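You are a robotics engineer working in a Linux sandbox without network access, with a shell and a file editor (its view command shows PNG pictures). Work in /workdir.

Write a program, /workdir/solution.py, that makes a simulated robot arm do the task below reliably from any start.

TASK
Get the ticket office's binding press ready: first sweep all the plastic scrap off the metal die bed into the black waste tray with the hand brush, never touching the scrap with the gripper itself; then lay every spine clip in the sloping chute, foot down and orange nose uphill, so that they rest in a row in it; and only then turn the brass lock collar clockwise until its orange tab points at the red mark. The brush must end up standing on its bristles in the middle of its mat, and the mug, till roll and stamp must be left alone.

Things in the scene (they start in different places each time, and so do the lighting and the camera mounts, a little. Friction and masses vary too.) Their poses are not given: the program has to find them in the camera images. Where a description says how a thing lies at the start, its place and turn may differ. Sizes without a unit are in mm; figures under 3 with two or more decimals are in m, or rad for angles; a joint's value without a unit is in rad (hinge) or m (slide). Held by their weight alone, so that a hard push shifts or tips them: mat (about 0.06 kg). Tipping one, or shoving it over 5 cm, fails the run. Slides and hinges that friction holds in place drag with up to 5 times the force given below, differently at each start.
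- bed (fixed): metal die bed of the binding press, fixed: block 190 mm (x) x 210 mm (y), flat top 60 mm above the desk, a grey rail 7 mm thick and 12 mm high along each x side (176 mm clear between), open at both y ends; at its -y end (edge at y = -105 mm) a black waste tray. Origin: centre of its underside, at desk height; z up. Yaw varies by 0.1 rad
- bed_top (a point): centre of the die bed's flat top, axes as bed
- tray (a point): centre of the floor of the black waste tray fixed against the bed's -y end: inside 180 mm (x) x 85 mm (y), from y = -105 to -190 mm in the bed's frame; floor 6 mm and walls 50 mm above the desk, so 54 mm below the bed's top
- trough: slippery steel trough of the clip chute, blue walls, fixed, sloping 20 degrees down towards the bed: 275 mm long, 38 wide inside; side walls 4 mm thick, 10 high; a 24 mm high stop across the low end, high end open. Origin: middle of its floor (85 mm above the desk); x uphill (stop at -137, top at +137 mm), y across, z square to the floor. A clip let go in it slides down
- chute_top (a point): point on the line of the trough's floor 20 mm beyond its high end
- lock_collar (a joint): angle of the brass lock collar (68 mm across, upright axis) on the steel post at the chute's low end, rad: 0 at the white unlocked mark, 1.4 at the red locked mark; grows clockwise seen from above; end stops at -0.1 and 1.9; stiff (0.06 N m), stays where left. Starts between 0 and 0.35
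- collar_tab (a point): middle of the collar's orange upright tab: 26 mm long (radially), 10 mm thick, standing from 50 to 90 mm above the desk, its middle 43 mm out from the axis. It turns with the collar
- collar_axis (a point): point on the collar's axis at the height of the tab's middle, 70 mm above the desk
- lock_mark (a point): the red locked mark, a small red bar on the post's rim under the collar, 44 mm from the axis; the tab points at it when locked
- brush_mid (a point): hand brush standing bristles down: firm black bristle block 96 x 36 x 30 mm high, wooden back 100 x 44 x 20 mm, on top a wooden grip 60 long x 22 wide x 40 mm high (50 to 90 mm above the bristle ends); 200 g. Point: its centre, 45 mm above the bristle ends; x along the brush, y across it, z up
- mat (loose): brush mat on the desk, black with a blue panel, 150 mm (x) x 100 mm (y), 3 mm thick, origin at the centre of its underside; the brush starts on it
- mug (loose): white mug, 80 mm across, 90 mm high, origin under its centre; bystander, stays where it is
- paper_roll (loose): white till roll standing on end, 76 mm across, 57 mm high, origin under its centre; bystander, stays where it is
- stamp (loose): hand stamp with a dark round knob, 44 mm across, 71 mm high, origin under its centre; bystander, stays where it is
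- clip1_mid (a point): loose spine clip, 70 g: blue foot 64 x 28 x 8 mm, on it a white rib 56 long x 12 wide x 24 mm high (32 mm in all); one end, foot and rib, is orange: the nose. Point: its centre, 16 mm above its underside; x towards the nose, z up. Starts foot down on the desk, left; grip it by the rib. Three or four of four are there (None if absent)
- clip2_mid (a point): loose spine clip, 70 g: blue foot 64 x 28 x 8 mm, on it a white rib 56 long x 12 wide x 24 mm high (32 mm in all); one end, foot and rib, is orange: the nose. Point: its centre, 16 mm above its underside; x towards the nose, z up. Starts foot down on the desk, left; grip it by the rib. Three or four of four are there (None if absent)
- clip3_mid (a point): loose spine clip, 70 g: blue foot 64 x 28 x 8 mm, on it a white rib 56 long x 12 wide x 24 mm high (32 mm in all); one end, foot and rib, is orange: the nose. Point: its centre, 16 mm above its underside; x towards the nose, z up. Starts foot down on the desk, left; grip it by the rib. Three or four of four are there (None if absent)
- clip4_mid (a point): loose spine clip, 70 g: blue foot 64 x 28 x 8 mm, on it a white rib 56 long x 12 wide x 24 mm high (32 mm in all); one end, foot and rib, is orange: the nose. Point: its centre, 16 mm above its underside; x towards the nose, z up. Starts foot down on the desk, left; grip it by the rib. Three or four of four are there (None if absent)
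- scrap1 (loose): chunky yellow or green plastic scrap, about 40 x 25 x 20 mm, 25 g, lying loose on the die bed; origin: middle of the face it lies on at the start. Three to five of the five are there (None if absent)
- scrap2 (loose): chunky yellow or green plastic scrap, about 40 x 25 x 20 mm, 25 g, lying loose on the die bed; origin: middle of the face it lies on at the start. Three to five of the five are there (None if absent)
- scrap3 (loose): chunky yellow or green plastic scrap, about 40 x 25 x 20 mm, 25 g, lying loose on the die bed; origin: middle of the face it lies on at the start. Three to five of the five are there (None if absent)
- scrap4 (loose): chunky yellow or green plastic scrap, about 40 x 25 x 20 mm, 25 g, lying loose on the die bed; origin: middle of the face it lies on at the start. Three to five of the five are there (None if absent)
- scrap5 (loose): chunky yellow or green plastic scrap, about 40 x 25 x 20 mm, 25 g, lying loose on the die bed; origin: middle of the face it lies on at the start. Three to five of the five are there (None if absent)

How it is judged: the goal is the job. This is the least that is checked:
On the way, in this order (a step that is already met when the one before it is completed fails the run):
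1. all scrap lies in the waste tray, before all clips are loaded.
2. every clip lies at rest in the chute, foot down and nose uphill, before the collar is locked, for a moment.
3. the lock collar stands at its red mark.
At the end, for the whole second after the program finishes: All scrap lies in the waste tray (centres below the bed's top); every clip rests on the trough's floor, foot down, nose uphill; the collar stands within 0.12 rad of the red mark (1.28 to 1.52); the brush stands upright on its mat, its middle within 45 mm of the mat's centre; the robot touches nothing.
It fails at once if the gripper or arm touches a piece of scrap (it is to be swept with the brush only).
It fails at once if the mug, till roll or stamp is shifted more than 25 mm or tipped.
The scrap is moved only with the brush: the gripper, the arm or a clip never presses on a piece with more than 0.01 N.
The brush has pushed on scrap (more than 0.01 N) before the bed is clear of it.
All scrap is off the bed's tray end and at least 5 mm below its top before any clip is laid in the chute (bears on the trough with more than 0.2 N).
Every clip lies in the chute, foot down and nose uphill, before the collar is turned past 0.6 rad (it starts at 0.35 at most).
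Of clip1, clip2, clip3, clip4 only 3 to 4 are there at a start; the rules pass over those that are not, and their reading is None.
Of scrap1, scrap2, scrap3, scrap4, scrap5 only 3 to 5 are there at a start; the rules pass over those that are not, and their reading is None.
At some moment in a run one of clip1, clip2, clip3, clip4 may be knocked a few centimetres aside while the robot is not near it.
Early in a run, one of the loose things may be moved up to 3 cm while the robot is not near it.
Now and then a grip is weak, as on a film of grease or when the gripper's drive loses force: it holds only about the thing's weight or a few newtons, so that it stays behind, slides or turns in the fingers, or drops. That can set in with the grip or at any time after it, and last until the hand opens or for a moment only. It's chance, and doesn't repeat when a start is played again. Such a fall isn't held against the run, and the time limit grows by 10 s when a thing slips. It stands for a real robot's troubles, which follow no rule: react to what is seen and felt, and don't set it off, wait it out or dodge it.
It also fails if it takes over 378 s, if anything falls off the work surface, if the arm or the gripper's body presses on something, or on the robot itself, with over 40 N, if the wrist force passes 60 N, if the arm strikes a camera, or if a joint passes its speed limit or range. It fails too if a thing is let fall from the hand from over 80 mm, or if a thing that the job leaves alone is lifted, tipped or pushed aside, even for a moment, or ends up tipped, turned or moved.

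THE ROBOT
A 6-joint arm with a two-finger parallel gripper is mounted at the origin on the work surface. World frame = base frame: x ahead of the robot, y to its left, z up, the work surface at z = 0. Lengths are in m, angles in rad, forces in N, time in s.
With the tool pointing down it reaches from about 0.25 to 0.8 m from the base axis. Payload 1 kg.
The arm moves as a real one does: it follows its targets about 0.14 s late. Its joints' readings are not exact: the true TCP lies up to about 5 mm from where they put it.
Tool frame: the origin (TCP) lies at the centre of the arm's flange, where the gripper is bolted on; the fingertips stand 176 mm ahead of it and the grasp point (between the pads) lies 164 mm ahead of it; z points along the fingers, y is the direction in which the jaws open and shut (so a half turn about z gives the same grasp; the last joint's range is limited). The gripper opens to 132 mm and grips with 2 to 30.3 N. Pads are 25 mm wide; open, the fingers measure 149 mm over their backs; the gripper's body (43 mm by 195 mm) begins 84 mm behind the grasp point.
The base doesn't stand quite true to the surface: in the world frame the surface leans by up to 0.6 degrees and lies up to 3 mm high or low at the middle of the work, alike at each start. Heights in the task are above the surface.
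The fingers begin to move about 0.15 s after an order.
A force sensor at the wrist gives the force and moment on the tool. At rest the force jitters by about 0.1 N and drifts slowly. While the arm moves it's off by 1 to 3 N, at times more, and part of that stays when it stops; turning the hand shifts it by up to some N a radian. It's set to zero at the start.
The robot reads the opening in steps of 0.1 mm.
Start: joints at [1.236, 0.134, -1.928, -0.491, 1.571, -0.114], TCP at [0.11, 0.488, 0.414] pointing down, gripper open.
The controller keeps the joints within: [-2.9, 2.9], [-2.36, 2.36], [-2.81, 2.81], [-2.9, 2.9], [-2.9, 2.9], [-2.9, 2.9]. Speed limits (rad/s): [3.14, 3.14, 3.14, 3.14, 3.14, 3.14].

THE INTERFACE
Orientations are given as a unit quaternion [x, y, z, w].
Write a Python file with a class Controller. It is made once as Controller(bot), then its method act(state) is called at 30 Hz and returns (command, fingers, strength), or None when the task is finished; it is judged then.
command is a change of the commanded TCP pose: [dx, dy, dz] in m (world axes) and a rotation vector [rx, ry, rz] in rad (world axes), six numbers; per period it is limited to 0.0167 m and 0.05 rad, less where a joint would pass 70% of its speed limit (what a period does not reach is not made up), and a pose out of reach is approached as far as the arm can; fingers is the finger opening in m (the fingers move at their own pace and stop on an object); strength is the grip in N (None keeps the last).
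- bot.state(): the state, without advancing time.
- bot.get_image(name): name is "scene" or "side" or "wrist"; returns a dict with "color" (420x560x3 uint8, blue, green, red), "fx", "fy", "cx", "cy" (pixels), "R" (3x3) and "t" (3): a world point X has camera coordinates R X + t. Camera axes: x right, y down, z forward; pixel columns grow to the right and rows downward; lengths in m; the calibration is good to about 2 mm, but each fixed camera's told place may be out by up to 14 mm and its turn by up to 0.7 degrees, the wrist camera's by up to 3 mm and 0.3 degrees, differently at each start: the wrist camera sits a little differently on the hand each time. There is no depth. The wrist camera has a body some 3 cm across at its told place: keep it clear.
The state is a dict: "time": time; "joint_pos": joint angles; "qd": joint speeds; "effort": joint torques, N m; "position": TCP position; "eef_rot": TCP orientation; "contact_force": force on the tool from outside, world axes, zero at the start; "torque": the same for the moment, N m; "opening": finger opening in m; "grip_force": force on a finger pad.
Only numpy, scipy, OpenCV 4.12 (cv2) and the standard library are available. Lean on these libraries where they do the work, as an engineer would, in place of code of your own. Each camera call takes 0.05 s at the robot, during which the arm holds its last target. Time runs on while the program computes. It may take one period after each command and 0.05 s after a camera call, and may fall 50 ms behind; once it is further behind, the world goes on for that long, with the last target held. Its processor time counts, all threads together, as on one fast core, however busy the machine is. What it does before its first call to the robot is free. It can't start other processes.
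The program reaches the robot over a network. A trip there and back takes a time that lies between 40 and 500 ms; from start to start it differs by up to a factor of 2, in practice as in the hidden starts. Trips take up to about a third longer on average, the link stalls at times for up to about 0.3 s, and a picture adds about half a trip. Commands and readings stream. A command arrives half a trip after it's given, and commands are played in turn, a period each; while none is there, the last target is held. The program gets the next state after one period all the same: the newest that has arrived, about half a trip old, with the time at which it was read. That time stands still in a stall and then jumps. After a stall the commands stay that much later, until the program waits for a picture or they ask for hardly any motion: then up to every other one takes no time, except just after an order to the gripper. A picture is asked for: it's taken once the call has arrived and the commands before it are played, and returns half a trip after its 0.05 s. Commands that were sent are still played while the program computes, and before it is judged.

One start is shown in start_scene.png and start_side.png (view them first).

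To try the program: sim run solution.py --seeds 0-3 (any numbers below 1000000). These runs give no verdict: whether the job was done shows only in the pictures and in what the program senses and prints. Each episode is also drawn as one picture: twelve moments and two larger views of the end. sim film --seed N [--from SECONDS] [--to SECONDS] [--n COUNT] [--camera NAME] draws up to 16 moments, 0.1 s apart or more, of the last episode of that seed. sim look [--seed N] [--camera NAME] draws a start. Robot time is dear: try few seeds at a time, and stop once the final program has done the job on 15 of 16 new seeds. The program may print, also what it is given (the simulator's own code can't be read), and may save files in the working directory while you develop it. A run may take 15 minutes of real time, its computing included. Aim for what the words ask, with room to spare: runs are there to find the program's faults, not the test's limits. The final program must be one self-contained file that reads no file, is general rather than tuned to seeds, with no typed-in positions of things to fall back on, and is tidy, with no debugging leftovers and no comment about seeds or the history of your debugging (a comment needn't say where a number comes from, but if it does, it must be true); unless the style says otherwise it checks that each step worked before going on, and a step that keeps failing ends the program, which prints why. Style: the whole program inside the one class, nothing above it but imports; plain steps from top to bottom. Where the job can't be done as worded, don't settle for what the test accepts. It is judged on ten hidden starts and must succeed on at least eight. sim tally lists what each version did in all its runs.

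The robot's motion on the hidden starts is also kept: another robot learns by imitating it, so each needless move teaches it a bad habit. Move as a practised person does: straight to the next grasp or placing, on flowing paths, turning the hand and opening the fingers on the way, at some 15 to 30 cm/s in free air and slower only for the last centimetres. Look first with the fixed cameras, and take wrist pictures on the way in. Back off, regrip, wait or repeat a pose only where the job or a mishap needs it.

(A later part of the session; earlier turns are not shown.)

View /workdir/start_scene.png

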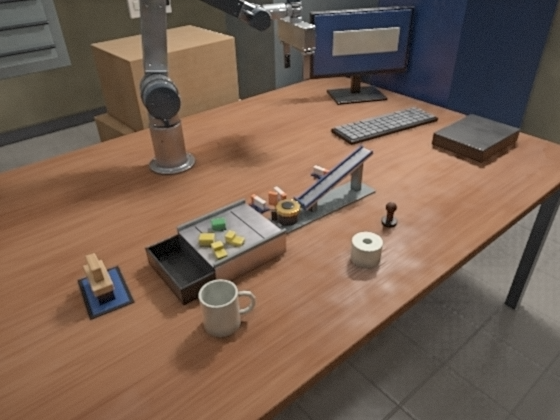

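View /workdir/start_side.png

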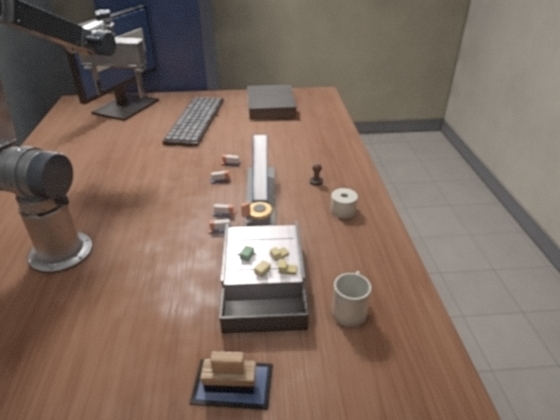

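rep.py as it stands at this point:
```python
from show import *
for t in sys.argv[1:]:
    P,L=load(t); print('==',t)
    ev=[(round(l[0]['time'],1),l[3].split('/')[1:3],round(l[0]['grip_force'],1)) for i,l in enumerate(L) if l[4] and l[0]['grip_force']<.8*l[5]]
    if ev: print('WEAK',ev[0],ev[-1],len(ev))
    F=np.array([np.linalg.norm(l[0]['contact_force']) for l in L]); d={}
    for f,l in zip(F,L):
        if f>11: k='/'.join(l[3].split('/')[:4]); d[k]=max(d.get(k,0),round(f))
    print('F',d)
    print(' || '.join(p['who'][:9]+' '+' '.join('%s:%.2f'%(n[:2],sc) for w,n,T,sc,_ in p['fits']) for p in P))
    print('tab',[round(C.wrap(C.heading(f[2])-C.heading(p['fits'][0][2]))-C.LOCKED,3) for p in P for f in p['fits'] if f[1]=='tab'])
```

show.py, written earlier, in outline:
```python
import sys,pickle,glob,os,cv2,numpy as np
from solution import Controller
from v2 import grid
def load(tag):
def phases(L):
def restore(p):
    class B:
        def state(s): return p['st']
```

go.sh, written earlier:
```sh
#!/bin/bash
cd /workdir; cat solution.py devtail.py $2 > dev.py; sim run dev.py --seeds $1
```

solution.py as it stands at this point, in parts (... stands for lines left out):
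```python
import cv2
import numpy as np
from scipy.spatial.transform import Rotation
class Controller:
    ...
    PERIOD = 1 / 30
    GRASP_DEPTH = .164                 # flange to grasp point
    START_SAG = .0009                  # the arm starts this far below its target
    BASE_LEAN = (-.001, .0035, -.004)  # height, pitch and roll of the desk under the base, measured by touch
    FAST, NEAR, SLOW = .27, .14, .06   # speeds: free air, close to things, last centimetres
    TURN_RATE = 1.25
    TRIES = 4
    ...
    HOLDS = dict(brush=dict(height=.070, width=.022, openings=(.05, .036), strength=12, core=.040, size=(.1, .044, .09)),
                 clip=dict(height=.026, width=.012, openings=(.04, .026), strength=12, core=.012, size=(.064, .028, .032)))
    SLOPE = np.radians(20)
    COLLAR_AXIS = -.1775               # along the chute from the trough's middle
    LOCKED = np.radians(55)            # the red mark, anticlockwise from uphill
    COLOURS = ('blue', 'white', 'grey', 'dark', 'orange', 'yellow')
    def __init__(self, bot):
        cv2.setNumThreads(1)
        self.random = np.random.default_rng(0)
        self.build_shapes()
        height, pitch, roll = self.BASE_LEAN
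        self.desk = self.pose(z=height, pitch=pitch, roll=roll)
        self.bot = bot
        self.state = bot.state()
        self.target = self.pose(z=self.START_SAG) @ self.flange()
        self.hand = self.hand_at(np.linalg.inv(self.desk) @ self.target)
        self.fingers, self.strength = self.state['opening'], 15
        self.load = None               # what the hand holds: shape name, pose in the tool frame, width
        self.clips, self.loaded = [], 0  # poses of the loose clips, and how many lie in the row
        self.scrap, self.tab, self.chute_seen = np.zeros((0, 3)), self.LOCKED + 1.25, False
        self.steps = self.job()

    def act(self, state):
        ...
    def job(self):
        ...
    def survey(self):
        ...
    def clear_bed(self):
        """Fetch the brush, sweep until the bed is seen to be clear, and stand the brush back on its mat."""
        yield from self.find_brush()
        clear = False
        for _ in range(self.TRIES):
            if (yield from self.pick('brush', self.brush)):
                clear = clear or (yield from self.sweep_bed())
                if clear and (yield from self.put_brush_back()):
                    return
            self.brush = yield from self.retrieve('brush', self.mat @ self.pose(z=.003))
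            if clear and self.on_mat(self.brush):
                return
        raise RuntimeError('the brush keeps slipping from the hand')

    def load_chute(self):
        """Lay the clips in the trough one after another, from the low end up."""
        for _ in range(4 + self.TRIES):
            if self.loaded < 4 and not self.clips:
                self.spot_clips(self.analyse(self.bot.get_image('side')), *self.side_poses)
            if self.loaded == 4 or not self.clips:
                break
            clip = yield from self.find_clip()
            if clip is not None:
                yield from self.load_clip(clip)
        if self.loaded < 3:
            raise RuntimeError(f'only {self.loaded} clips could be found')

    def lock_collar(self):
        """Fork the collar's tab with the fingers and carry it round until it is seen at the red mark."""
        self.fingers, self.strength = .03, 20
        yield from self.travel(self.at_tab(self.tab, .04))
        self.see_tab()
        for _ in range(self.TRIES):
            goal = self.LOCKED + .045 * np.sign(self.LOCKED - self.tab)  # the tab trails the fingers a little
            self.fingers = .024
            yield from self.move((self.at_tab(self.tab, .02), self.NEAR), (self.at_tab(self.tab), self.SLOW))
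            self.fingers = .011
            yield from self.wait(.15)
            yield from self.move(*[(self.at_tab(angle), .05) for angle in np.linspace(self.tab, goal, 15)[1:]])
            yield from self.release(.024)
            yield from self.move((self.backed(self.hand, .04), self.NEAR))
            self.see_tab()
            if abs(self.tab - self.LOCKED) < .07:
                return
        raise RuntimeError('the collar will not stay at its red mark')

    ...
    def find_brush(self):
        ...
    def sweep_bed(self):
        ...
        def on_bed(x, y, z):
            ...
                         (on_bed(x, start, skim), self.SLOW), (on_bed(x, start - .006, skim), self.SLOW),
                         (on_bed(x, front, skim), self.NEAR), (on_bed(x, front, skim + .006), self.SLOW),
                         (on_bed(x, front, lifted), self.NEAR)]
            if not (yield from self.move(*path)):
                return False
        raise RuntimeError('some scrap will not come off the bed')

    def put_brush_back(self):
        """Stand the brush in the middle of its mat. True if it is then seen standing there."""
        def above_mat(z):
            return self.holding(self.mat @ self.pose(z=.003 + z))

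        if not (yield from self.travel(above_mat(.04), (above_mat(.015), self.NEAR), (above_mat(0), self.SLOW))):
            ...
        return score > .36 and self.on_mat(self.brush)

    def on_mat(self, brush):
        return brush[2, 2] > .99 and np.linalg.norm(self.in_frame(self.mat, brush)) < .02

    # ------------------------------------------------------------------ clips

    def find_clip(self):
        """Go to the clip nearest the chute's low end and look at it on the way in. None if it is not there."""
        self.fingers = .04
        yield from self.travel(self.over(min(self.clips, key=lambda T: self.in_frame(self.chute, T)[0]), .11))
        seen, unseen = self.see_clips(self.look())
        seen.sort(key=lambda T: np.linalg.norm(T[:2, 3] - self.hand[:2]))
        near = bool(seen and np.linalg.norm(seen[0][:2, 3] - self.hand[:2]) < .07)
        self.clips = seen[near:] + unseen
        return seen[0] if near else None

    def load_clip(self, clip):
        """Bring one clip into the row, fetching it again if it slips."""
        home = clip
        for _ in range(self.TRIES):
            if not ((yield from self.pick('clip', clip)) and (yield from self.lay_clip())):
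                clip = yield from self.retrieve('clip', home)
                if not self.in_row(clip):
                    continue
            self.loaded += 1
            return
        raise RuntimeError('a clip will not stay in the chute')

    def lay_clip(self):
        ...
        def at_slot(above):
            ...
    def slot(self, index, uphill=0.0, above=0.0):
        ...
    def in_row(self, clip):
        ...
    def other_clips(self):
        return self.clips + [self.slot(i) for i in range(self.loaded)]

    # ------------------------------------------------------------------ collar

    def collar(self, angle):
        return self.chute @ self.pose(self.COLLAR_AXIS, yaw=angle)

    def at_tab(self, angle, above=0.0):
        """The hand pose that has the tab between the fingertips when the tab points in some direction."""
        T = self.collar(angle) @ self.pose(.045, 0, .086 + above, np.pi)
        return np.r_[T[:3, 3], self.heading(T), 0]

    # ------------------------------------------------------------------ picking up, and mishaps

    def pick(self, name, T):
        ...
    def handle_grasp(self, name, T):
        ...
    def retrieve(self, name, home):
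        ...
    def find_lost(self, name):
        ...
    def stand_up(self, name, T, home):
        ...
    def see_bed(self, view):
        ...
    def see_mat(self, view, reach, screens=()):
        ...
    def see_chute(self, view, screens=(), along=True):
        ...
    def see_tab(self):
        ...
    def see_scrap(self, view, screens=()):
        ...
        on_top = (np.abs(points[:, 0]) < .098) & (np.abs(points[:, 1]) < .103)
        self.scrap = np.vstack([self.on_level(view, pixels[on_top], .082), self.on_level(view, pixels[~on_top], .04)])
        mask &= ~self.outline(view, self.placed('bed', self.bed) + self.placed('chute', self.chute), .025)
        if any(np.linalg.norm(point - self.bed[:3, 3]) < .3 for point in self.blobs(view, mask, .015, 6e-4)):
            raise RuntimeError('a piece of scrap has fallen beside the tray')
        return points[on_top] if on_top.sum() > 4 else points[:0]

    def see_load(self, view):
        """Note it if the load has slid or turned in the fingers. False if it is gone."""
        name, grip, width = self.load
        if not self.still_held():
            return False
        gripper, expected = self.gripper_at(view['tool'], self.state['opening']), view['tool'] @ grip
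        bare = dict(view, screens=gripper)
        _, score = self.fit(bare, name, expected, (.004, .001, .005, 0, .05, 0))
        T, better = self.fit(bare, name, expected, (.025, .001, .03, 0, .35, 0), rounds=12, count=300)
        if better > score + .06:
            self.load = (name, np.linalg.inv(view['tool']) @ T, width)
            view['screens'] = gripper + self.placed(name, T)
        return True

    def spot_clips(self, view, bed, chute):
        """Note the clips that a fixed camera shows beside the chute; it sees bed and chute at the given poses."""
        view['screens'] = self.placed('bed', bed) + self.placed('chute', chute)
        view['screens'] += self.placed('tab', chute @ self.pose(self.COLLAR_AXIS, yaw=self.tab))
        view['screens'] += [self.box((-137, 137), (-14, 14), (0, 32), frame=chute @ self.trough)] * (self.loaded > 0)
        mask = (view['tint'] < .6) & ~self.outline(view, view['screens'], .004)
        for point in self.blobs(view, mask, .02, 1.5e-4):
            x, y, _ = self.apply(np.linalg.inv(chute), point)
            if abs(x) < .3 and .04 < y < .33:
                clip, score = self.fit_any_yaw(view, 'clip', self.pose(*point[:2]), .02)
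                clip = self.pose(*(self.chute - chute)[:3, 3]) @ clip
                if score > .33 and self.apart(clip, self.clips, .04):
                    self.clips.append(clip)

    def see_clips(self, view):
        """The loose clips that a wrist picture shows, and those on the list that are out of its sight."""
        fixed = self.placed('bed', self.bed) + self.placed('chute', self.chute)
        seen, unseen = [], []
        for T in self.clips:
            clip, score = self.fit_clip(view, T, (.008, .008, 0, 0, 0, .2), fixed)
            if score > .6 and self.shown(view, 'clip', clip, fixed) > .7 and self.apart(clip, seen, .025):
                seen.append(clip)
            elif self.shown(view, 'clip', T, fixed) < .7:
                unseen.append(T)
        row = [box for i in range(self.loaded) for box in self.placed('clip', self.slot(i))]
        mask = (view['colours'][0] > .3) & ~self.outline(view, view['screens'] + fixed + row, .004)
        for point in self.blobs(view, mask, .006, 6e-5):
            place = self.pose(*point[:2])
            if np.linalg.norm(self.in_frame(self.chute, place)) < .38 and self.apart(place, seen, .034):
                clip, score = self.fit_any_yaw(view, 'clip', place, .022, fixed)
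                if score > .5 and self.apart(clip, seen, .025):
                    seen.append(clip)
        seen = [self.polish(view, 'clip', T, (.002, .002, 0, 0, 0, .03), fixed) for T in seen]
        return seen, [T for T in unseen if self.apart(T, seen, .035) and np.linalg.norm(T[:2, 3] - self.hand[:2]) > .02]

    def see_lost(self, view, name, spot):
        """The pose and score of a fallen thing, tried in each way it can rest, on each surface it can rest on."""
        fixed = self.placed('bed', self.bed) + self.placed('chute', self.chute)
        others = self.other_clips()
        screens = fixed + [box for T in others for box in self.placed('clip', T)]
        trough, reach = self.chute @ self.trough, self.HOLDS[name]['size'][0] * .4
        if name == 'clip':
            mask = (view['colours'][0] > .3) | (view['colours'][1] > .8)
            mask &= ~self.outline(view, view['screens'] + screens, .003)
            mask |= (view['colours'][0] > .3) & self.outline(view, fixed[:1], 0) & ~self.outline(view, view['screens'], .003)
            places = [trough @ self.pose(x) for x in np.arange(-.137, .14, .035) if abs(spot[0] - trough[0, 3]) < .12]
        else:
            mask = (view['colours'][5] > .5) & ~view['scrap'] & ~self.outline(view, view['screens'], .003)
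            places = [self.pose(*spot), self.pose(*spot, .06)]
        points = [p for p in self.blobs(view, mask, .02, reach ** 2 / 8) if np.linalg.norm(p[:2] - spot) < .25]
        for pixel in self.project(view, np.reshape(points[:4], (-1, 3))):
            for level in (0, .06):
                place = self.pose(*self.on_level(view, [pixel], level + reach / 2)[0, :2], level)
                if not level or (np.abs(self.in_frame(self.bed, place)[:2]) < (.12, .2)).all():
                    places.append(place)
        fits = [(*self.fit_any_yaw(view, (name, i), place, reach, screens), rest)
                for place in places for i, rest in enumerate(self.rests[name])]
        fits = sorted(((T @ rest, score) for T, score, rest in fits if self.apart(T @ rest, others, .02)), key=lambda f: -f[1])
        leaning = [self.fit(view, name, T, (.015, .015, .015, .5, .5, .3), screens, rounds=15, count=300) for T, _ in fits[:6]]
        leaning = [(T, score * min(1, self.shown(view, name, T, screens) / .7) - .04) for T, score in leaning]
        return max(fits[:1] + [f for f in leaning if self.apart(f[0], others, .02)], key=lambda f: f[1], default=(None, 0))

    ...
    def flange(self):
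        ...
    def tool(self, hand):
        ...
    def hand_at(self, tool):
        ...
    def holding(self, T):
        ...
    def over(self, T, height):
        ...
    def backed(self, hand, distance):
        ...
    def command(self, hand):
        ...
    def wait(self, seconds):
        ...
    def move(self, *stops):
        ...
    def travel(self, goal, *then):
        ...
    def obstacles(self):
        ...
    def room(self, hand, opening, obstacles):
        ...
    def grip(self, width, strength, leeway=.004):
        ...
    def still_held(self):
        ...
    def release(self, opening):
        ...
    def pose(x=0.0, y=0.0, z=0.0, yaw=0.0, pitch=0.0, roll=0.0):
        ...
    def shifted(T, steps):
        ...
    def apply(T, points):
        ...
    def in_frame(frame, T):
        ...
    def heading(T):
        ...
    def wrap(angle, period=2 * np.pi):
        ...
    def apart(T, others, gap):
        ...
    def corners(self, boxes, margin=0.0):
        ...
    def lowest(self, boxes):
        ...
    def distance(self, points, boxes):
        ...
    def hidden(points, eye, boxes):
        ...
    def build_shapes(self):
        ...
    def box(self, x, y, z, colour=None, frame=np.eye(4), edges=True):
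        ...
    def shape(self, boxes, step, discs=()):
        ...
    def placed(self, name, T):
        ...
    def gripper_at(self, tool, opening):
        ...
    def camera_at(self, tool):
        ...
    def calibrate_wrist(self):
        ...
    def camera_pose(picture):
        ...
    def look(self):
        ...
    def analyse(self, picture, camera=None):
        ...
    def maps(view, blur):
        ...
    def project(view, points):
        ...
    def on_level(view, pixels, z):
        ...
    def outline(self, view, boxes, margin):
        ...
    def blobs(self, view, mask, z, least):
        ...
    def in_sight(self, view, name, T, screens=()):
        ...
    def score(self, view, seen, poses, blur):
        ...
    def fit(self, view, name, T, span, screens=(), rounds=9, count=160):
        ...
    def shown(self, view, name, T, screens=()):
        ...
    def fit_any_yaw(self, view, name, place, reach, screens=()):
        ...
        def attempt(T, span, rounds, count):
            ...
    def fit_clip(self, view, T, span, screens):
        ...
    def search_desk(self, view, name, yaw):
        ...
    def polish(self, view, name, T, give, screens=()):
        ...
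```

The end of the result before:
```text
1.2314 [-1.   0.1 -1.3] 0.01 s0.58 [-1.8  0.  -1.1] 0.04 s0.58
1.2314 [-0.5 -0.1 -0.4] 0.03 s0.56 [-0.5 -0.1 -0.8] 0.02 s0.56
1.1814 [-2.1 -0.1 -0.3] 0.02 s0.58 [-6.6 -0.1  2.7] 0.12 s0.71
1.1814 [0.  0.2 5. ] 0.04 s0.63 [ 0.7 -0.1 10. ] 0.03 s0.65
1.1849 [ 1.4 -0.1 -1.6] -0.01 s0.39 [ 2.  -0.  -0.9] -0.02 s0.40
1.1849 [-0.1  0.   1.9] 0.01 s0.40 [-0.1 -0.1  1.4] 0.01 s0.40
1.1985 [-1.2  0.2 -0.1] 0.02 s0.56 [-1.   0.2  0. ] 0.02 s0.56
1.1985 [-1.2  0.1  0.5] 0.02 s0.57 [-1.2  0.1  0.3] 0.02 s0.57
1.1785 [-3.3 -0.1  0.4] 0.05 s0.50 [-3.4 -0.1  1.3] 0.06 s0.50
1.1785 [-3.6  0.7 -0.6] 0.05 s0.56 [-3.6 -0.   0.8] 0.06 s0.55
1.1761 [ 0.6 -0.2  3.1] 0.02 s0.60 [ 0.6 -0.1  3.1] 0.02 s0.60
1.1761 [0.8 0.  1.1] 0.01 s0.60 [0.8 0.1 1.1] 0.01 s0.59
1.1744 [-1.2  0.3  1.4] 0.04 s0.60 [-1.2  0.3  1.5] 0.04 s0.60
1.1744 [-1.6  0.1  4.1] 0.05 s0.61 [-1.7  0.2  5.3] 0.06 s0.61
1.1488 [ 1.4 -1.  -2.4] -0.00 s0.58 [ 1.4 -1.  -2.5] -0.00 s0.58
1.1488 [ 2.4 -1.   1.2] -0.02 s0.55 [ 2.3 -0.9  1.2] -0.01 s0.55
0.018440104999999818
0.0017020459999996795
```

```bash
cd /workdir; python3 - <<'E'
s=open('solution.py').read()
a=s.index("    def see_load"); b=s.index("    def spot_clips")
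s=s[:a]+'''    def see_load(self, view):
        """Allow for it if the load has clearly slid down in the fingers. False if it is gone."""
        name, grip, width = self.load
        if not self.still_held():
            return False
        gripper, expected = self.gripper_at(view['tool'], self.state['opening']), view['tool'] @ grip
        bare = dict(view, screens=gripper)
        _, score = self.fit(bare, name, expected, (.004, .001, .004, 0, 0, 0))
        T, lower = self.fit(bare, name, expected @ self.pose(z=-.018), (.012, .001, .012, 0, 0, 0))
        if lower > score + .05:
            self.load = (name, np.linalg.inv(view['tool']) @ T, width)
            view['screens'] = gripper + self.placed(name, T)
        return True

'''+s[b:]
open('solution.py','w').write(s)
E
time ./go.sh 4-7 | tee out.txt; python3 rep.py $(grep tag out.txt | awk '{print $2}')
```

```text
seed 4: ran (66.39 s, 2.37 s of it while the program computed)
  peaks (forces smoothed over 0.04 s; joint_speed as a share of its limit): {'wrist_N': 3.93, 'joint_speed': 0.53}
  printed:
    tag 1.2314
    The clip is not where it should be: looking for it.
    lost clip 1.0s (array([0.389, 0.348, 0.   ]), array([0., 0., 1.])) 0.65
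    Done: bed swept, 4 clips loaded, collar locked.
seed 5: ran (52.04 s, 1.27 s of it while the program computed)
  peaks (forces smoothed over 0.04 s; joint_speed as a share of its limit): {'wrist_N': 33.95, 'joint_speed': 0.47}
  printed:
    tag 1.1814
    Done: bed swept, 3 clips loaded, collar locked.
seed 6: ran (61.94 s, 1.97 s of it while the program computed)
  peaks (forces smoothed over 0.04 s; joint_speed as a share of its limit): {'wrist_N': 33.56, 'joint_speed': 0.5}
  printed:
    tag 1.1849
    Done: bed swept, 4 clips loaded, collar locked.
seed 7: ran (54.05 s, 1.55 s of it while the program computed)
  peaks (forces smoothed over 0.04 s; joint_speed as a share of its limit): {'wrist_N': 11.11, 'joint_speed': 0.49}
  printed:
    tag 1.1985
    Done: bed swept, 3 clips loaded, collar locked.
seed 4 drawn, picture: /workdir/pics/film_30_4.png
seed 5 drawn, picture: /workdir/pics/film_30_5.png
seed 6 drawn, picture: /workdir/pics/film_30_6.png
seed 7 drawn, picture: /workdir/pics/film_30_7.png
4 run
== 1.2314
WEAK (48.8, ['load_clip', 'lay_clip'], 5.0) (49.5, ['load_clip', 'lay_clip'], 0.0) 21
F {}
job be:0.64 ch:0.44 ma:0.54 cl:0.49 cl:0.42 cl:0.42 || job be:0.54 ch:0.51 ma:0.35 cl:0.40 cl:0.44 cl:0.44 cl:0.34 || survey pa:0.79 || find_brus ma:0.61 br:0.51 br:0.59 br:0.42 || sweep_bed br:0.57 br:0.54 be:0.67 ch:0.73 || sweep_bed br:0.55 br:0.52 be:0.69 ma:0.81 || put_brush br:0.65 ma:0.71 || find_clip cl:0.38 cl:0.79 cl:0.00 cl:0.69 cl:0.65 cl:0.24 || lay_clip ch:0.71 || lay_clip cl:0.73 ch:0.73 || find_clip cl:0.66 cl:0.72 cl:0.63 || lay_clip cl:0.73 ch:0.74 || find_clip cl:0.68 cl:0.55 cl:0.67 || lay_clip cl:0.72 ch:0.69 || find_clip cl:0.65 || find_lost cl:0.65 || lay_clip cl:0.70 ch:0.72 || see_tab ch:0.77 ta:0.72 || see_tab ch:0.76 ta:0.69
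tab [np.float64(1.063), np.float64(0.003)]
== 1.1814
F {'lock_collar/move': 35, 'lock_collar/release/wait': 16}
job be:0.66 ch:0.49 ma:0.60 cl:0.47 cl:0.13 cl:0.22 || job be:0.67 ch:0.55 ma:0.64 cl:0.46 cl:0.48 cl:0.37 || survey pa:0.80 || find_brus ma:0.66 br:0.45 br:0.61 br:0.61 || sweep_bed br:0.57 br:0.53 be:0.69 ch:0.71 || sweep_bed br:0.62 br:0.58 be:0.76 ma:0.85 || put_brush br:0.64 ma:0.73 || find_clip cl:0.49 cl:0.66 cl:0.73 cl:0.74 || lay_clip ch:0.74 || lay_clip cl:0.76 ch:0.72 || find_clip cl:0.73 cl:0.67 || lay_clip cl:0.76 ch:0.77 || find_clip cl:0.68 || lay_clip cl:0.72 ch:0.75 || job cl:0.13 || see_tab ch:0.76 ta:0.70 || see_tab ch:0.73 ta:0.69
tab [np.float64(1.275), np.float64(0.024)]
== 1.1849
F {'lock_collar/move': 33, 'lock_collar/release/wait': 15}
job be:0.70 ch:0.40 ma:0.61 cl:0.41 cl:0.45 cl:0.44 cl:0.42 || job be:0.61 ch:0.50 ma:0.52 cl:0.38 cl:0.39 cl:0.43 cl:0.44 || survey pa:0.82 || find_brus ma:0.67 br:0.35 br:0.54 br:0.55 || sweep_bed br:0.37 br:0.34 be:0.68 ch:0.70 || sweep_bed br:0.37 br:0.34 be:0.75 ma:0.83 || put_brush br:0.47 ma:0.75 || find_clip cl:0.00 cl:0.00 cl:0.69 cl:0.47 cl:0.69 || lay_clip ch:0.73 || lay_clip cl:0.76 ch:0.74 || find_clip cl:0.64 cl:0.15 cl:0.43 cl:0.70 cl:0.62 || lay_clip cl:0.77 ch:0.74 || find_clip cl:0.66 cl:0.68 || lay_clip cl:0.71 ch:0.72 || find_clip cl:0.66 || lay_clip cl:0.73 ch:0.72 || see_tab ch:0.74 ta:0.67 || see_tab ch:0.72 ta:0.66
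tab [np.float64(1.381), np.float64(0.028)]
== 1.1985
F {'lock_collar/move': 13}
job be:0.65 ch:0.44 ma:0.55 cl:0.50 cl:0.42 || job be:0.63 ch:0.53 ma:0.63 cl:0.34 cl:0.43 || survey pa:0.80 || find_brus ma:0.73 br:0.43 br:0.56 br:0.51 || sweep_bed br:0.52 br:0.50 be:0.72 ch:0.77 || sweep_bed br:0.54 br:0.52 be:0.75 ma:0.86 || put_brush br:0.60 ma:0.80 || find_clip cl:0.70 cl:0.66 cl:0.41 cl:0.71 || lay_clip ch:0.80 || lay_clip cl:0.79 ch:0.79 || find_clip cl:0.13 cl:0.75 cl:0.47 || find_clip cl:0.72 cl:0.78 || lay_clip cl:0.74 ch:0.72 || find_clip cl:0.71 || lay_clip cl:0.75 ch:0.76 || job  || see_tab ch:0.80 ta:0.76 || see_tab ch:0.79 ta:0.73
tab [np.float64(1.053), np.float64(0.008)]

real	1m42.319s
user	0m0.054s
sys	0m0.012s
```

```bash
cd /workdir; python3 - <<'E'
from show import *
P,L=load('1.1814')
for l in [l for l in L if 'lock' in l[3]][95:175:2]: print('%.2f'%l[0]['time'],l[3],l[0]['contact_force'],'%.1f %.1f'%(l[0]['opening']*1000,l[0]['grip_force']),(l[0]['position']*1000),np.degrees(l[1][3]).round())
P,L=load('1.2314')
for l in [l for l in L if 48.4<l[0]['time']<50][::2]: print('%.2f'%l[0]['time'],l[3],l[0]['contact_force'],'%.1f %.1f'%(l[0]['opening']*1000,l[0]['grip_force']),(l[0]['position']*1000))
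E
python3 show.py 1.1985 f 7 8 9 10 11 12 13 14 15
```

View /workdir/z.png

```text
47.66 lock_collar/move [ 1.  -0.5 -0.3] 24.0 0.0 [478.6  84.6 252.6] 32.0
47.77 lock_collar/move [ 1.5 -0.5 -0.2] 24.0 0.0 [478.7  84.6 249.4] 31.0
47.83 lock_collar/move [ 1.  -0.2  0.1] 24.0 0.0 [478.6  84.6 248. ] 28.0
47.91 lock_collar/move [ 1.3 -0.1  0.4] 24.0 0.0 [478.6  84.6 247.3] 24.0
47.98 lock_collar/move [0.9 0.2 0.1] 21.3 0.0 [478.7  84.6 247.3] 20.0
47.99 lock_collar/move [ 1.1 -0.1  0.3] 18.7 0.0 [478.7  84.6 247.3] 16.0
48.06 lock_collar/move [1.3 0.  0.3] 12.9 0.0 [478.7  84.7 247.3] 11.0
48.15 lock_collar/move [0.1 1.6 1.6] 11.4 0.9 [478.5  84.7 247.3] 7.0
48.21 lock_collar/move [-0.5  2.2  3.2] 11.1 1.5 [478.3  84.7 247.1] 3.0
48.27 lock_collar/move [ 3.7 -2.8  1.1] 11.1 7.5 [477.8  85.3 247. ] -1.0
48.38 lock_collar/move [-10.7  -4.5  20.2] 11.4 16.3 [476.5  87.9 246.6] -6.0
48.39 lock_collar/move [-12.8  -4.4  22.9] 11.4 17.4 [476.2  88.5 246.6] -10.0
48.43 lock_collar/move [-16.   -5.3  25.4] 11.4 18.2 [475.5  90.2 246.5] -14.0
48.58 lock_collar/move [-18.3  -5.   29.5] 11.4 16.6 [473.2  97.2 246.4] -18.0
48.63 lock_collar/move [-18.5  -5.   27.3] 11.4 15.9 [472.7  99.7 246.4] -23.0
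48.70 lock_collar/move [-12.6  -3.6  22.7] 11.4 14.4 [472.  103.1 246.4] -27.0
48.78 lock_collar/move [-0.4 -1.4  7.7] 11.4 14.4 [471.3 107.2 246.5] -31.0
48.83 lock_collar/move [ 1.8 -1.4  3.2] 11.4 15.2 [471.2 109.6 246.6] -35.0
48.90 lock_collar/move [-2.3 -0.9  6.7] 11.4 15.4 [471.4 112.9 246.6] -39.0
48.98 lock_collar/move [-4.6 -0.1  8.2] 11.4 14.9 [472.1 117.1 246.5] -42.0
49.03 lock_collar/move [-5.4  0.7  9.4] 11.4 14.4 [472.6 119.6 246.5] -43.0
49.10 lock_collar/move [-6.4  1.4 11.3] 11.4 13.7 [473.6 122.9 246.5] -43.0
49.12 lock_collar/release/wait [-5.3  1.3 12.1] 11.4 13.4 [474.1 124.1 246.5] -43.0
49.19 lock_collar/release/wait [-6.8  1.7 12.4] 11.4 12.6 [475.4 127.2 246.4] -43.0
49.32 lock_collar/release/wait [-8.4  2.2 12.5] 11.2 10.6 [478.3 132.6 246.4] -43.0
49.33 lock_collar/release/wait [-8.9  1.8 12.9] 11.2 10.3 [478.7 133.2 246.4] -43.0
49.38 lock_collar/release/wait [-7.8  0.9 12.2] 11.2 9.5 [479.6 134.6 246.4] -43.0
49.44 lock_collar/release/wait [-7.5  1.5 12.2] 11.2 8.5 [480.8 136.2 246.4] -43.0
49.51 lock_collar/move [-8.   1.2 12.3] 11.2 8.3 [481.5 137.1 246.4] -43.0
49.60 lock_collar/move [-7.3  1.5 11.2] 11.2 8.9 [481.9 137.6 246.4] -43.0
49.71 lock_collar/move [-0.6  0.4  3.1] 11.5 1.8 [482.  137.7 246.4] -43.0
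49.77 lock_collar/move [ 1.5 -2.4  0.4] 19.5 0.0 [482.2 137.6 245.8] -43.0
49.84 lock_collar/move [ 1.5 -2.4  0.2] 23.0 0.0 [482.6 137.6 245.6] -43.0
49.88 lock_collar/move [ 1.5 -2.3  0.3] 23.5 0.0 [482.9 137.7 245.7] -43.0
49.95 lock_collar/move [ 1.9 -2.   0.4] 23.9 0.0 [483.3 137.7 246. ] -43.0
50.04 lock_collar/move [ 1.6 -2.  -0.3] 24.0 0.0 [483.5 138.  245.8] -43.0
50.08 lock_collar/move [ 2.1 -1.5 -0.6] 24.0 0.0 [483.5 138.3 246.6] -43.0
48.41 load_chute/load_clip/pick/grip [-0.   1.9 -0. ] 13.7 0.0 [387.1 352.1 186.2]
48.48 load_chute/load_clip/lay_clip/travel/move [-0.   1.8  0.9] 11.9 12.0 [387.  352.1 186.2]
48.55 load_chute/load_clip/lay_clip/travel/move [-0.3  1.9  1.6] 11.9 12.0 [387.1 352.1 186.2]
48.60 load_chute/load_clip/lay_clip/travel/move [-0.5  1.9  2.1] 11.9 12.0 [387.1 352.1 186.2]
48.60 load_chute/load_clip/lay_clip/travel/move [-0.5  1.9  2.1] 11.9 12.0 [387.1 352.1 186.2]
48.60 load_chute/load_clip/lay_clip/travel/move [-0.5  1.9  2.1] 11.9 12.0 [387.1 352.1 186.2]
48.81 load_chute/load_clip/lay_clip/travel/move [-0.   2.   0.1] 12.0 5.0 [387.2 352.1 185.9]
48.88 load_chute/load_clip/lay_clip/travel/move [ 0.   2.  -0.7] 12.0 4.9 [387.3 352.2 186. ]
48.95 load_chute/load_clip/lay_clip/travel/move [ 0.1  1.9 -0.4] 12.0 4.9 [387.3 352.3 186.1]
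48.99 load_chute/load_clip/lay_clip/travel/move [ 0.   2.  -0.3] 12.0 4.9 [387.3 352.3 186.1]
49.00 load_chute/load_clip/lay_clip/travel/move [ 0.4  2.4 -0.5] 12.0 4.9 [387.4 352.3 186.1]
49.07 load_chute/load_clip/lay_clip/travel/move [0.5 2.3 0.5] 12.0 4.9 [387.4 352.3 186.1]
49.20 load_chute/load_clip/lay_clip/travel/move [-0.4  2.2 -0.9] 12.0 4.9 [388.3 352.3 191. ]
49.27 load_chute/load_clip/lay_clip/travel/move [-1.1  2.3 -1. ] 11.9 4.9 [393.  351.8 200.1]
49.34 load_chute/load_clip/lay_clip/travel/move [-0.4  2.3  0.3] 4.5 0.0 [400.7 350.5 209.4]
49.41 load_chute/load_clip/lay_clip/travel/move [0.  1.6 1.2] 1.1 0.0 [410.7 348.2 218. ]
49.48 load_chute/load_clip/lay_clip/travel/move [0.5 3.1 0.1] 0.5 0.0 [421.7 345.1 225.8]
49.54 load_chute/load_clip/retrieve/find_lost/move [ 2.1  1.4 -0.9] 0.5 0.0 [433.1 341.4 233. ]
49.59 load_chute/load_clip/retrieve/find_lost/move [ 1.3  2.5 -1.4] 0.5 0.0 [441.7 338.3 238.3]
49.64 load_chute/load_clip/retrieve/find_lost/move [ 1.6  1.5 -1.3] 0.5 0.0 [450.2 335.  243.6]
49.73 load_chute/load_clip/retrieve/find_lost/move [ 1.1  3.6 -1.7] 0.5 0.0 [465.6 328.5 253.3]
49.80 load_chute/load_clip/retrieve/find_lost/move [1.3 4.3 0.5] 0.5 0.0 [476.5 323.3 260.3]
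49.88 load_chute/load_clip/retrieve/find_lost/move [0.5 3.  0.1] 0.5 0.0 [488.4 317.2 268.2]
49.94 load_chute/load_clip/retrieve/find_lost/move [1.9 2.3 0.6] 0.5 0.0 [497.5 312.1 274.5]
7 22.9 wrist find_clip clip 414.1 182.9 0.0 -0.06 s0.70 | clip 478.3 395.9 0.0 2.87 s0.66 | clip 417.8 260.9 0.0 3.12 s0.41 | clip 418.9 267.0 0.0 2.67 s0.71
8 26.9 wrist lay_clip chute 591.1 231.1 0.0 1.64 s0.80
9 29.3 wrist lay_clip clip 596.7 133.8 49.6 1.64 s0.79 | chute 591.0 230.8 0.0 1.64 s0.79
10 32.0 wrist find_clip clip 427.8 265.2 0.0 -0.49 s0.13 | clip 479.8 393.8 0.0 2.76 s0.75 | clip 389.0 229.3 0.0 -0.48 s0.47
11 33.5 wrist find_clip clip 481.3 394.0 0.0 2.75 s0.72 | clip 371.4 238.3 0.0 2.67 s0.78
12 38.7 wrist lay_clip clip 593.5 194.0 71.6 1.63 s0.74 | chute 590.7 230.8 0.0 1.63 s0.72
13 40.5 wrist find_clip clip 372.0 240.1 0.0 2.67 s0.71
14 45.7 wrist lay_clip clip 589.5 253.7 93.3 1.64 s0.75 | chute 590.8 230.8 0.0 1.64 s0.76
15 46.1 side job
```

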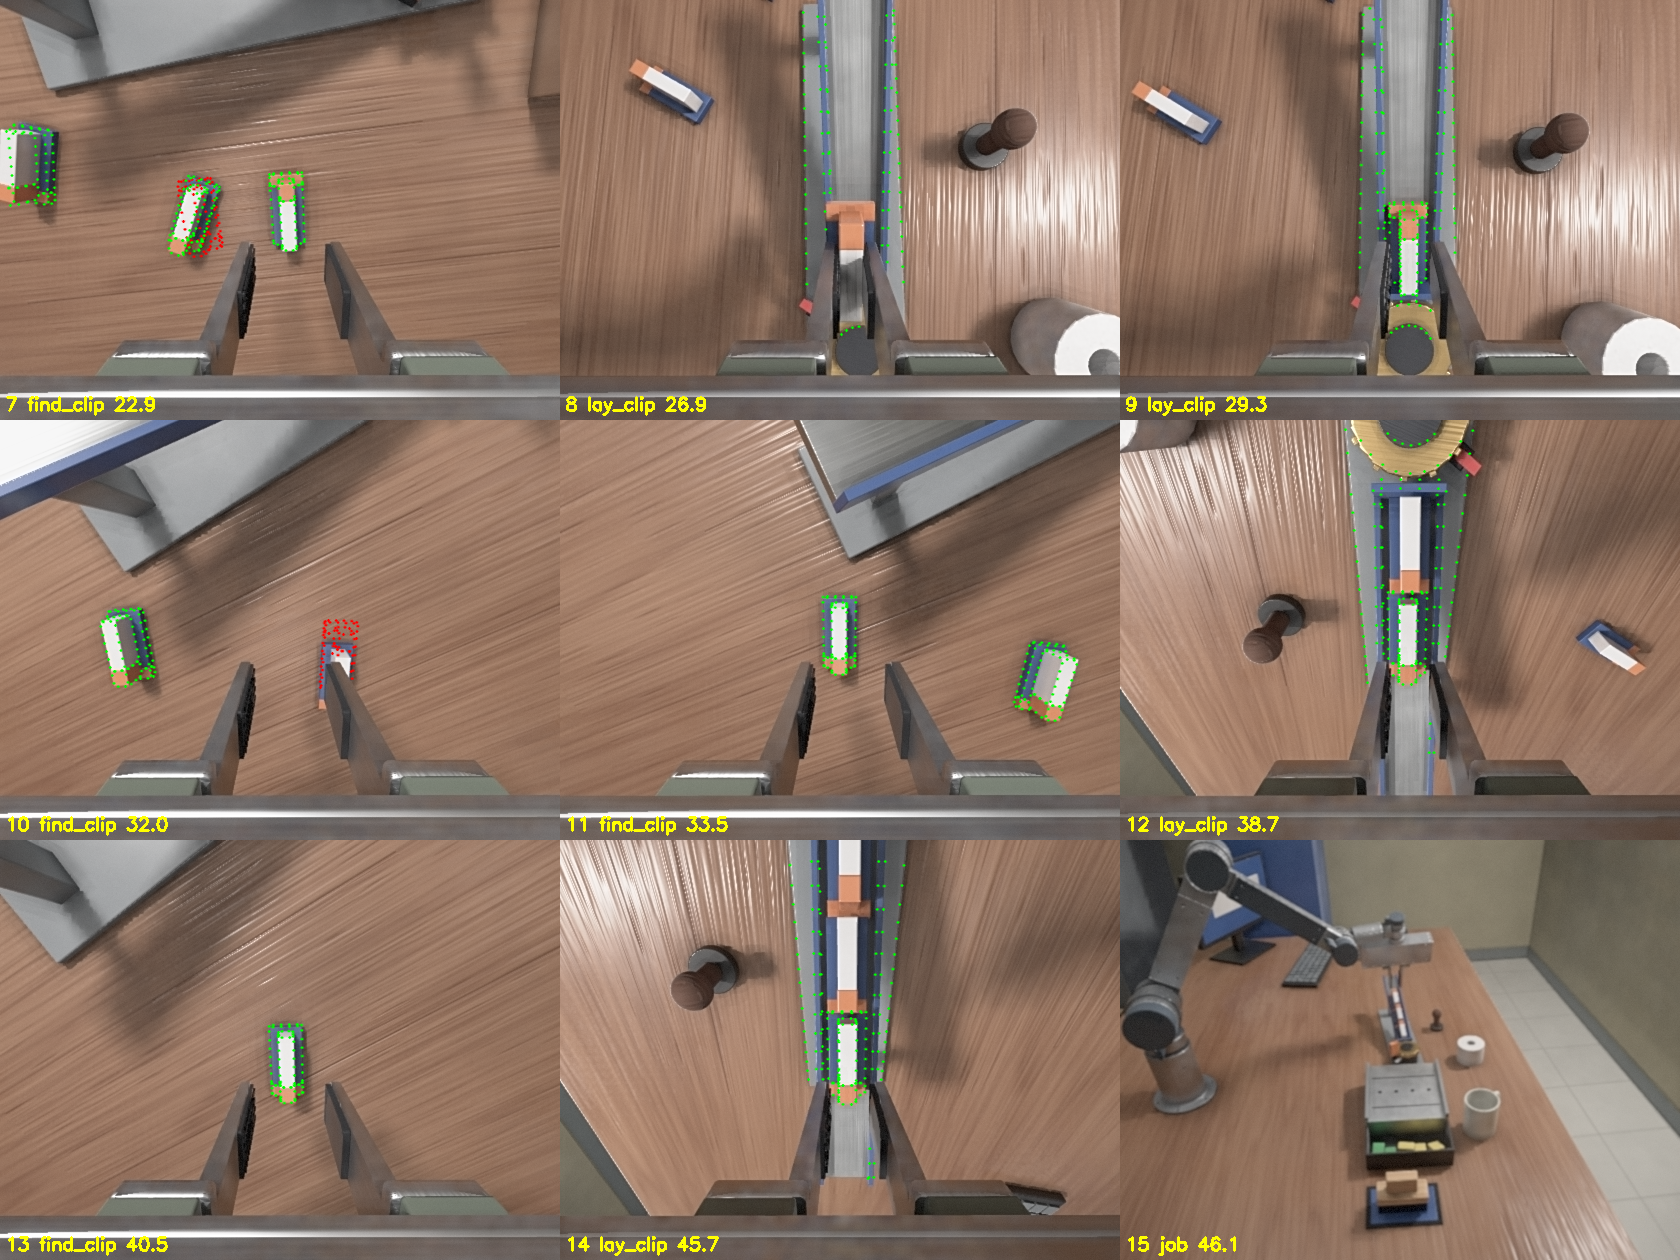

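```bash
cd /workdir; python3 - <<'E'
s=open('solution.py').read()
def rep(a,b):
    global s
    assert a in s,a
    s=s.replace(a,b)
a=s.index("            goal = self.LOCKED + .045"); b=s.index("            yield from self.release(.024)")
s=s[:a]+'''            lead = .11 * np.sign(self.LOCKED - self.tab)  # the fork has play, so it runs ahead of the tab
            arc = [self.at_tab(angle, lead=lead) for angle in np.linspace(self.tab, self.LOCKED, 15)[1:]]
            self.fingers = .018
            yield from self.move((self.at_tab(self.tab, .02), self.NEAR), (self.at_tab(self.tab), self.SLOW),
                                 *[(hand, .045) for hand in arc])
'''+s[b:]
rep("""    def at_tab(self, angle, above=0.0):
        \"\"\"The hand pose that has the tab between the fingertips when the tab points in some direction.\"\"\"
        T = self.collar(angle) @ self.pose(.045, 0,""","""    def at_tab(self, angle, above=0.0, lead=0.0):
        \"\"\"The hand pose that has the tab between the fingertips when the tab points in some direction.\"\"\"
        T = self.collar(angle) @ self.pose(.045, .045 * lead,""")
a=s.index("        for _ in range(4 + self.TRIES):"); b=s.index("    def lock_collar")
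s=s[:a]+'''        for _ in range(4 + 2 * self.TRIES):
            if self.loaded < 4 and not self.clips:
                self.spot_clips(self.analyse(self.bot.get_image('side')), *self.side_poses)
            if self.loaded == 4 or self.loaded == 3 and not self.clips:
                return
            if not self.clips:
                break
            clip = yield from self.find_clip()
            if clip is not None:
                yield from self.load_clip(clip)
        raise RuntimeError(f'no further clip can be made out after {self.loaded}')

'''+s[b:]
a=s.index("    def find_clip"); b=s.index("    def load_clip")
s=s[:a]+'''    def find_clip(self):
        """Go to the clip nearest the chute's low end and look at it on the way in. None if it is not seen well."""
        self.fingers = .04
        expected = min(self.clips, key=lambda T: self.in_frame(self.chute, T)[0])
        yield from self.travel(self.over(expected, .11))
        self.clips = [T for T in self.clips if T is not expected]
        fits = sorted(self.see_clips(self.look()), key=lambda f: np.linalg.norm(self.in_frame(expected, f[0])))
        self.clips = [T for T, _ in fits]
        miss = np.linalg.norm(self.in_frame(expected, self.clips[0])) if fits else np.inf
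        if miss < .07 and fits[0][1] > (.5 if miss < .015 else .6):
            return self.clips.pop(0)
        if miss < .015:
            return (yield from self.retrieve('clip', self.clips.pop(0)))
        self.empty_places.append(expected)
        return None

'''+s[b:]
a=s.index("    def see_clips"); b=s.index("    def see_lost")
s=s[:a]+'''    def see_clips(self, view):
        """Poses and scores of the loose clips in a wrist picture; listed ones that are out of its sight score 0."""
        fixed = self.placed('bed', self.bed) + self.placed('chute', self.chute)
        row = [box for i in range(self.loaded) for box in self.placed('clip', self.slot(i))]
        unseen = [T for T in self.clips if self.shown(view, 'clip', T, fixed) < .8]
        fits = [self.fit_clip(view, T, (.008, .008, 0, 0, 0, .2), fixed) for T in self.clips if self.apart(T, unseen, 0)]
        fits = [f for f in fits if f[1] > .62]
        mask = (view['colours'][0] > .3) & ~self.outline(view, view['screens'] + fixed + row, .004)
        for point in self.blobs(view, mask, .006, 6e-5):
            place = self.pose(*point[:2])
            if np.linalg.norm(self.in_frame(self.chute, place)) < .38 and self.apart(place, [T for T, _ in fits], .03):
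                fits.append(self.fit_any_yaw(view, 'clip', place, .025, fixed))
        clips = []
        for T, score in sorted(fits, key=lambda f: -f[1]):
            if score > .36 and self.apart(T, [U for U, _ in clips], .028):
                clips.append((self.polish(view, 'clip', T, (.002, .002, 0, 0, 0, .03), fixed), score))
        return clips + [(T, 0) for T in unseen if self.apart(T, [U for U, _ in clips], .035)]

'''+s[b:]
rep("self.apart(clip, self.clips, .04):","self.apart(clip, self.clips, .04) and self.apart(clip, self.empty_places, .015):")
rep("""        self.scrap, self.tab, self.chute_seen =""","""        self.empty_places = []         # where a clip was looked for in vain
        self.scrap, self.tab, self.chute_seen =""")
open('solution.py','w').write(s)
E
cat > drop.py <<'E'
class Dropper:
    def __init__(s): s.done=set(); s.n=0; s.rng=None; s.th={}
    def __call__(s,c,st,r,path):
        if s.rng is None: s.rng=np.random.default_rng(int(time.time()*1000)%99991+int(float(c.tag)*1e4))
        if s.n>0:
            s.n-=1; return r[0],s.w,r[2]
        if not c.load or 'stand_up' in path: return r
        name=c.load[0]; key=(name,c.loaded)
        if key in s.done or name not in WHAT: return r
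        z=c.hand[2]-c.HOLDS[name]['height']
        if name=='brush':
            if key not in s.th: s.th[key]=s.rng.choice(MODES),s.rng.uniform(0,1)
            m,u=s.th[key]; y=c.apply(np.linalg.inv(c.bed),c.hand[:3])[1]
            go={0:'travel' in path and 'sweep_bed' in path and z>.02+.02*u,1:'travel' in path and 'sweep_bed' in path and y>-.15+.2*u,2:'travel' not in path and 'sweep_bed' in path and z>.08 and z<.092 and y<-.09+.12*u and y>-.1+.12*u,3:'put_brush_back' in path and y<-.22-.03*u and z<.078}[m]
        else:
            if key not in s.th: s.th[key]=s.rng.uniform(.015,.09)
            y=c.apply(np.linalg.inv(c.chute),c.hand[:3])[1]; m=s.th[key]
            go=c.loaded<3 and (y<s.th[key] or z>.06) and (z<.066 or y<.025)
        if go: s.done.add(key); s.n=6; s.w=c.load[2]+.004; print('DROP',key,m,'t %.1f z %.3f y %.3f'%(st['time'],z,y))
        return r
DROP=Dropper()
E
(cat drop.py; echo "WHAT=['clip']") > dropc.py
time ./go.sh 8-11 dropc.py | tee out.txt; python3 rep.py $(grep tag out.txt | awk '{print $2}')
```

```text
seed 8: ran (117.05 s, 25.48 s of it while the program computed)
  peaks (forces smoothed over 0.04 s; joint_speed as a share of its limit): {'wrist_N': 7.66, 'joint_speed': 0.52}
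  printed:
    tag 1.2130
    DROP ('clip', 0) 0.07693830831344388 t 25.6 z 0.063 y 0.080
    The clip is not where it should be: looking for it.
    lost clip 8.3s (array([0.495, 0.137, 0.   ]), array([0., 0., 1.])) 0.57
    The clip is not where it should be: looking for it.
    lost clip 7.4s (array([0.492, 0.138, 0.   ]), array([0., 0., 1.])) 0.56
    The clip is not where it should be: looking for it.
    lost clip 9.3s (array([0.491, 0.138, 0.   ]), array([0., 0., 1.])) 0.58
    DROP ('clip', 1) 0.05626733864896211 t 66.5 z 0.060 y 0.108
    The clip is not where it should be: looking for it.
    lost clip 10.0s (array([0.49, 0.25, 0.  ]), array([0., 0., 1.])) 0.65
    DROP ('clip', 2) 0.04711495461585286 t 85.8 z 0.060 y 0.094
    The clip is not where it should be: looking for it.
    lost clip 8.2s (array([0.494, 0.3  , 0.   ]), array([0., 0., 1.])) 0.69
    Done: bed swept, 4 clips loaded, collar locked.
seed 9: ran (50.93 s, 8.78 s of it while the program computed)
  peaks (forces smoothed over 0.04 s; joint_speed as a share of its limit): {'wrist_N': 52.52, 'joint_speed': 0.51}
  printed:
    tag 1.1802
    DROP ('clip', 0) 0.053840659231490486 t 22.7 z 0.062 y 0.091
    The clip is not where it should be: looking for it.
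    lost clip 7.2s (array([0.514, 0.16 , 0.   ]), array([0., 0., 1.])) 0.59
    DROP ('clip', 1) 0.06387142160778217 t 41.6 z 0.126 y 0.025
    The clip is not where it should be: looking for it.
    lost clip 7.3s (array([0.584, 0.252, 0.084]), array([ 1.  , -0.06,  0.06])) 0.68
    Stopped: the clip has fallen where the fingers cannot get at it
seed 10: ran (96.03 s, 13.52 s of it while the program computed)
  peaks (forces smoothed over 0.04 s; joint_speed as a share of its limit): {'wrist_N': 9.61, 'joint_speed': 0.44}
  printed:
    tag 1.1907
    DROP ('clip', 0) 0.058367703522361467 t 27.7 z 0.061 y 0.095
    The clip is not where it should be: looking for it.
    lost clip 9.1s (array([0.521, 0.085, 0.   ]), array([0., 0., 1.])) 0.63
    DROP ('clip', 1) 0.08613008372312875 t 49.8 z 0.063 y 0.093
    The clip is not where it should be: looking for it.
    lost clip 6.9s (array([0.519, 0.159, 0.   ]), array([0., 0., 1.])) 0.66
    DROP ('clip', 2) 0.0864834468785551 t 68.2 z 0.061 y 0.116
    The clip is not where it should be: looking for it.
    lost clip 7.8s (array([0.5  , 0.239, 0.   ]), array([0., 0., 1.])) 0.65
    Done: bed swept, 3 clips loaded, collar locked.
seed 11: stopped at 43.98 s: the force at the wrist passed 60 N (43.98 s, 4.98 s of it while the program computed)
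  peaks (forces smoothed over 0.04 s; joint_speed as a share of its limit): {'wrist_N': 60.46, 'joint_speed': 0.48}
  printed:
    tag 1.2286
    DROP ('clip', 0) 0.022288843071540297 t 24.7 z 0.063 y 0.078
    The clip is not where it should be: looking for it.
    lost clip 6.7s (array([0.412, 0.102, 0.   ]), array([0., 0., 1.])) 0.68
    DROP ('clip', 1) 0.08798152308514794 t 42.8 z 0.121 y 0.022
    The clip is not where it should be: looking for it.
seed 8 drawn, picture: /workdir/pics/film_34_8.png
seed 9 drawn, picture: /workdir/pics/film_34_9.png
seed 10 drawn, picture: /workdir/pics/film_34_10.png
seed 11 drawn, picture: /workdir/pics/film_34_11.png
4 run
== 1.2130
WEAK (26.0, ['load_clip', 'lay_clip'], 0.0) (86.8, ['load_clip', 'lay_clip'], 0.0) 87
F {}
job be:0.60 ch:0.44 ma:0.49 cl:0.46 cl:0.46 cl:0.43 || job be:0.52 ch:0.51 ma:0.57 cl:0.45 cl:0.42 cl:0.44 cl:0.37 || survey pa:0.81 || find_brus ma:0.69 br:0.46 br:0.60 br:0.50 || sweep_bed br:0.52 br:0.48 be:0.69 ch:0.75 || sweep_bed br:0.54 br:0.51 be:0.71 ma:0.84 || put_brush br:0.67 ma:0.78 || find_clip cl:0.19 cl:0.33 cl:0.74 cl:0.69 cl:0.70 cl:0.50 || lay_clip ch:0.73 || find_lost cl:0.57 || find_lost cl:0.56 || find_lost cl:0.58 || lay_clip ch:0.74 || lay_clip cl:0.77 ch:0.72 || find_clip cl:0.73 cl:0.77 cl:0.71 || find_lost cl:0.65 || lay_clip cl:0.56 ch:0.70 || find_clip cl:0.76 cl:0.71 || find_lost cl:0.69 || lay_clip cl:0.72 ch:0.73 || find_clip cl:0.73 || lay_clip cl:0.75 ch:0.65 || see_tab ch:0.75 ta:0.75 || see_tab ch:0.74 ta:0.67 || see_tab ch:0.75 ta:0.67
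tab [np.float64(1.313), np.float64(0.108), np.float64(0.063)]
== 1.1802
WEAK (23.2, ['load_clip', 'lay_clip'], 0.0) (42.5, ['load_clip', 'lay_clip'], 0.0) 25
F {'load_chute/load_clip/retrieve/find_lost': 53}
job be:0.61 ch:0.41 ma:0.58 cl:0.37 cl:0.42 cl:0.45 || job be:0.67 ch:0.58 ma:0.67 cl:0.43 cl:0.44 || survey pa:0.75 || find_brus ma:0.74 br:0.21 br:0.39 br:0.37 || sweep_bed br:0.25 br:0.23 be:0.72 ch:0.58 || sweep_bed br:0.32 br:0.29 be:0.74 ma:0.84 || put_brush br:0.37 ma:0.70 || find_clip cl:0.57 cl:0.57 cl:0.65 cl:0.19 || find_lost cl:0.59 || lay_clip ch:0.64 || lay_clip cl:0.66 ch:0.65 || find_clip cl:0.66 cl:0.65 cl:0.62 || find_lost cl:0.68
tab []
== 1.1907
WEAK (9.1, ['sweep_bed', 'travel'], 9.5) (69.3, ['load_clip', 'lay_clip'], 0.0) 43
F {}
job be:0.62 ch:0.39 ma:0.41 cl:0.44 cl:0.43 cl:0.44 || job be:0.57 ch:0.53 ma:0.60 cl:0.29 cl:0.42 || survey pa:0.80 || find_brus ma:0.76 br:0.41 br:0.58 br:0.58 || sweep_bed br:0.54 br:0.50 be:0.74 ch:0.68 || sweep_bed br:0.57 br:0.54 be:0.77 ma:0.87 || put_brush br:0.60 ma:0.84 || find_clip cl:0.75 cl:0.70 cl:0.73 || lay_clip ch:0.77 || find_lost cl:0.63 || lay_clip ch:0.76 || lay_clip cl:0.79 ch:0.77 || find_clip cl:0.69 cl:0.21 cl:0.68 || find_lost cl:0.66 || lay_clip cl:0.73 ch:0.74 || find_clip cl:0.70 || find_lost cl:0.65 || lay_clip cl:0.77 ch:0.73 || job  || see_tab ch:0.74 ta:0.69 || see_tab ch:0.78 ta:0.67 || see_tab ch:0.78 ta:0.68 || see_tab ch:0.78 ta:0.69
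tab [np.float64(1.371), np.float64(0.1), np.float64(0.078), np.float64(0.05)]
== 1.2286
WEAK (8.1, ['sweep_bed', 'travel'], 8.2) (24.9, ['load_clip', 'lay_clip'], 0.0) 34
F {}
job be:0.57 ch:0.44 ma:0.43 cl:0.47 cl:0.45 cl:0.43 || job be:0.56 ch:0.56 ma:0.57 cl:0.47 cl:0.44 || survey pa:0.82 || find_brus ma:0.63 br:0.37 br:0.59 br:0.58 || sweep_bed br:0.49 br:0.48 be:0.71 ch:0.74 || sweep_bed br:0.48 br:0.45 be:0.70 ma:0.83 || put_brush br:0.58 ma:0.67 || find_clip cl:0.23 cl:0.76 cl:0.67 || find_lost cl:0.68 || lay_clip ch:0.73 || lay_clip cl:0.73 ch:0.72
tab []

real	3m51.917s
user	0m0.045s
sys	0m0.008s
```

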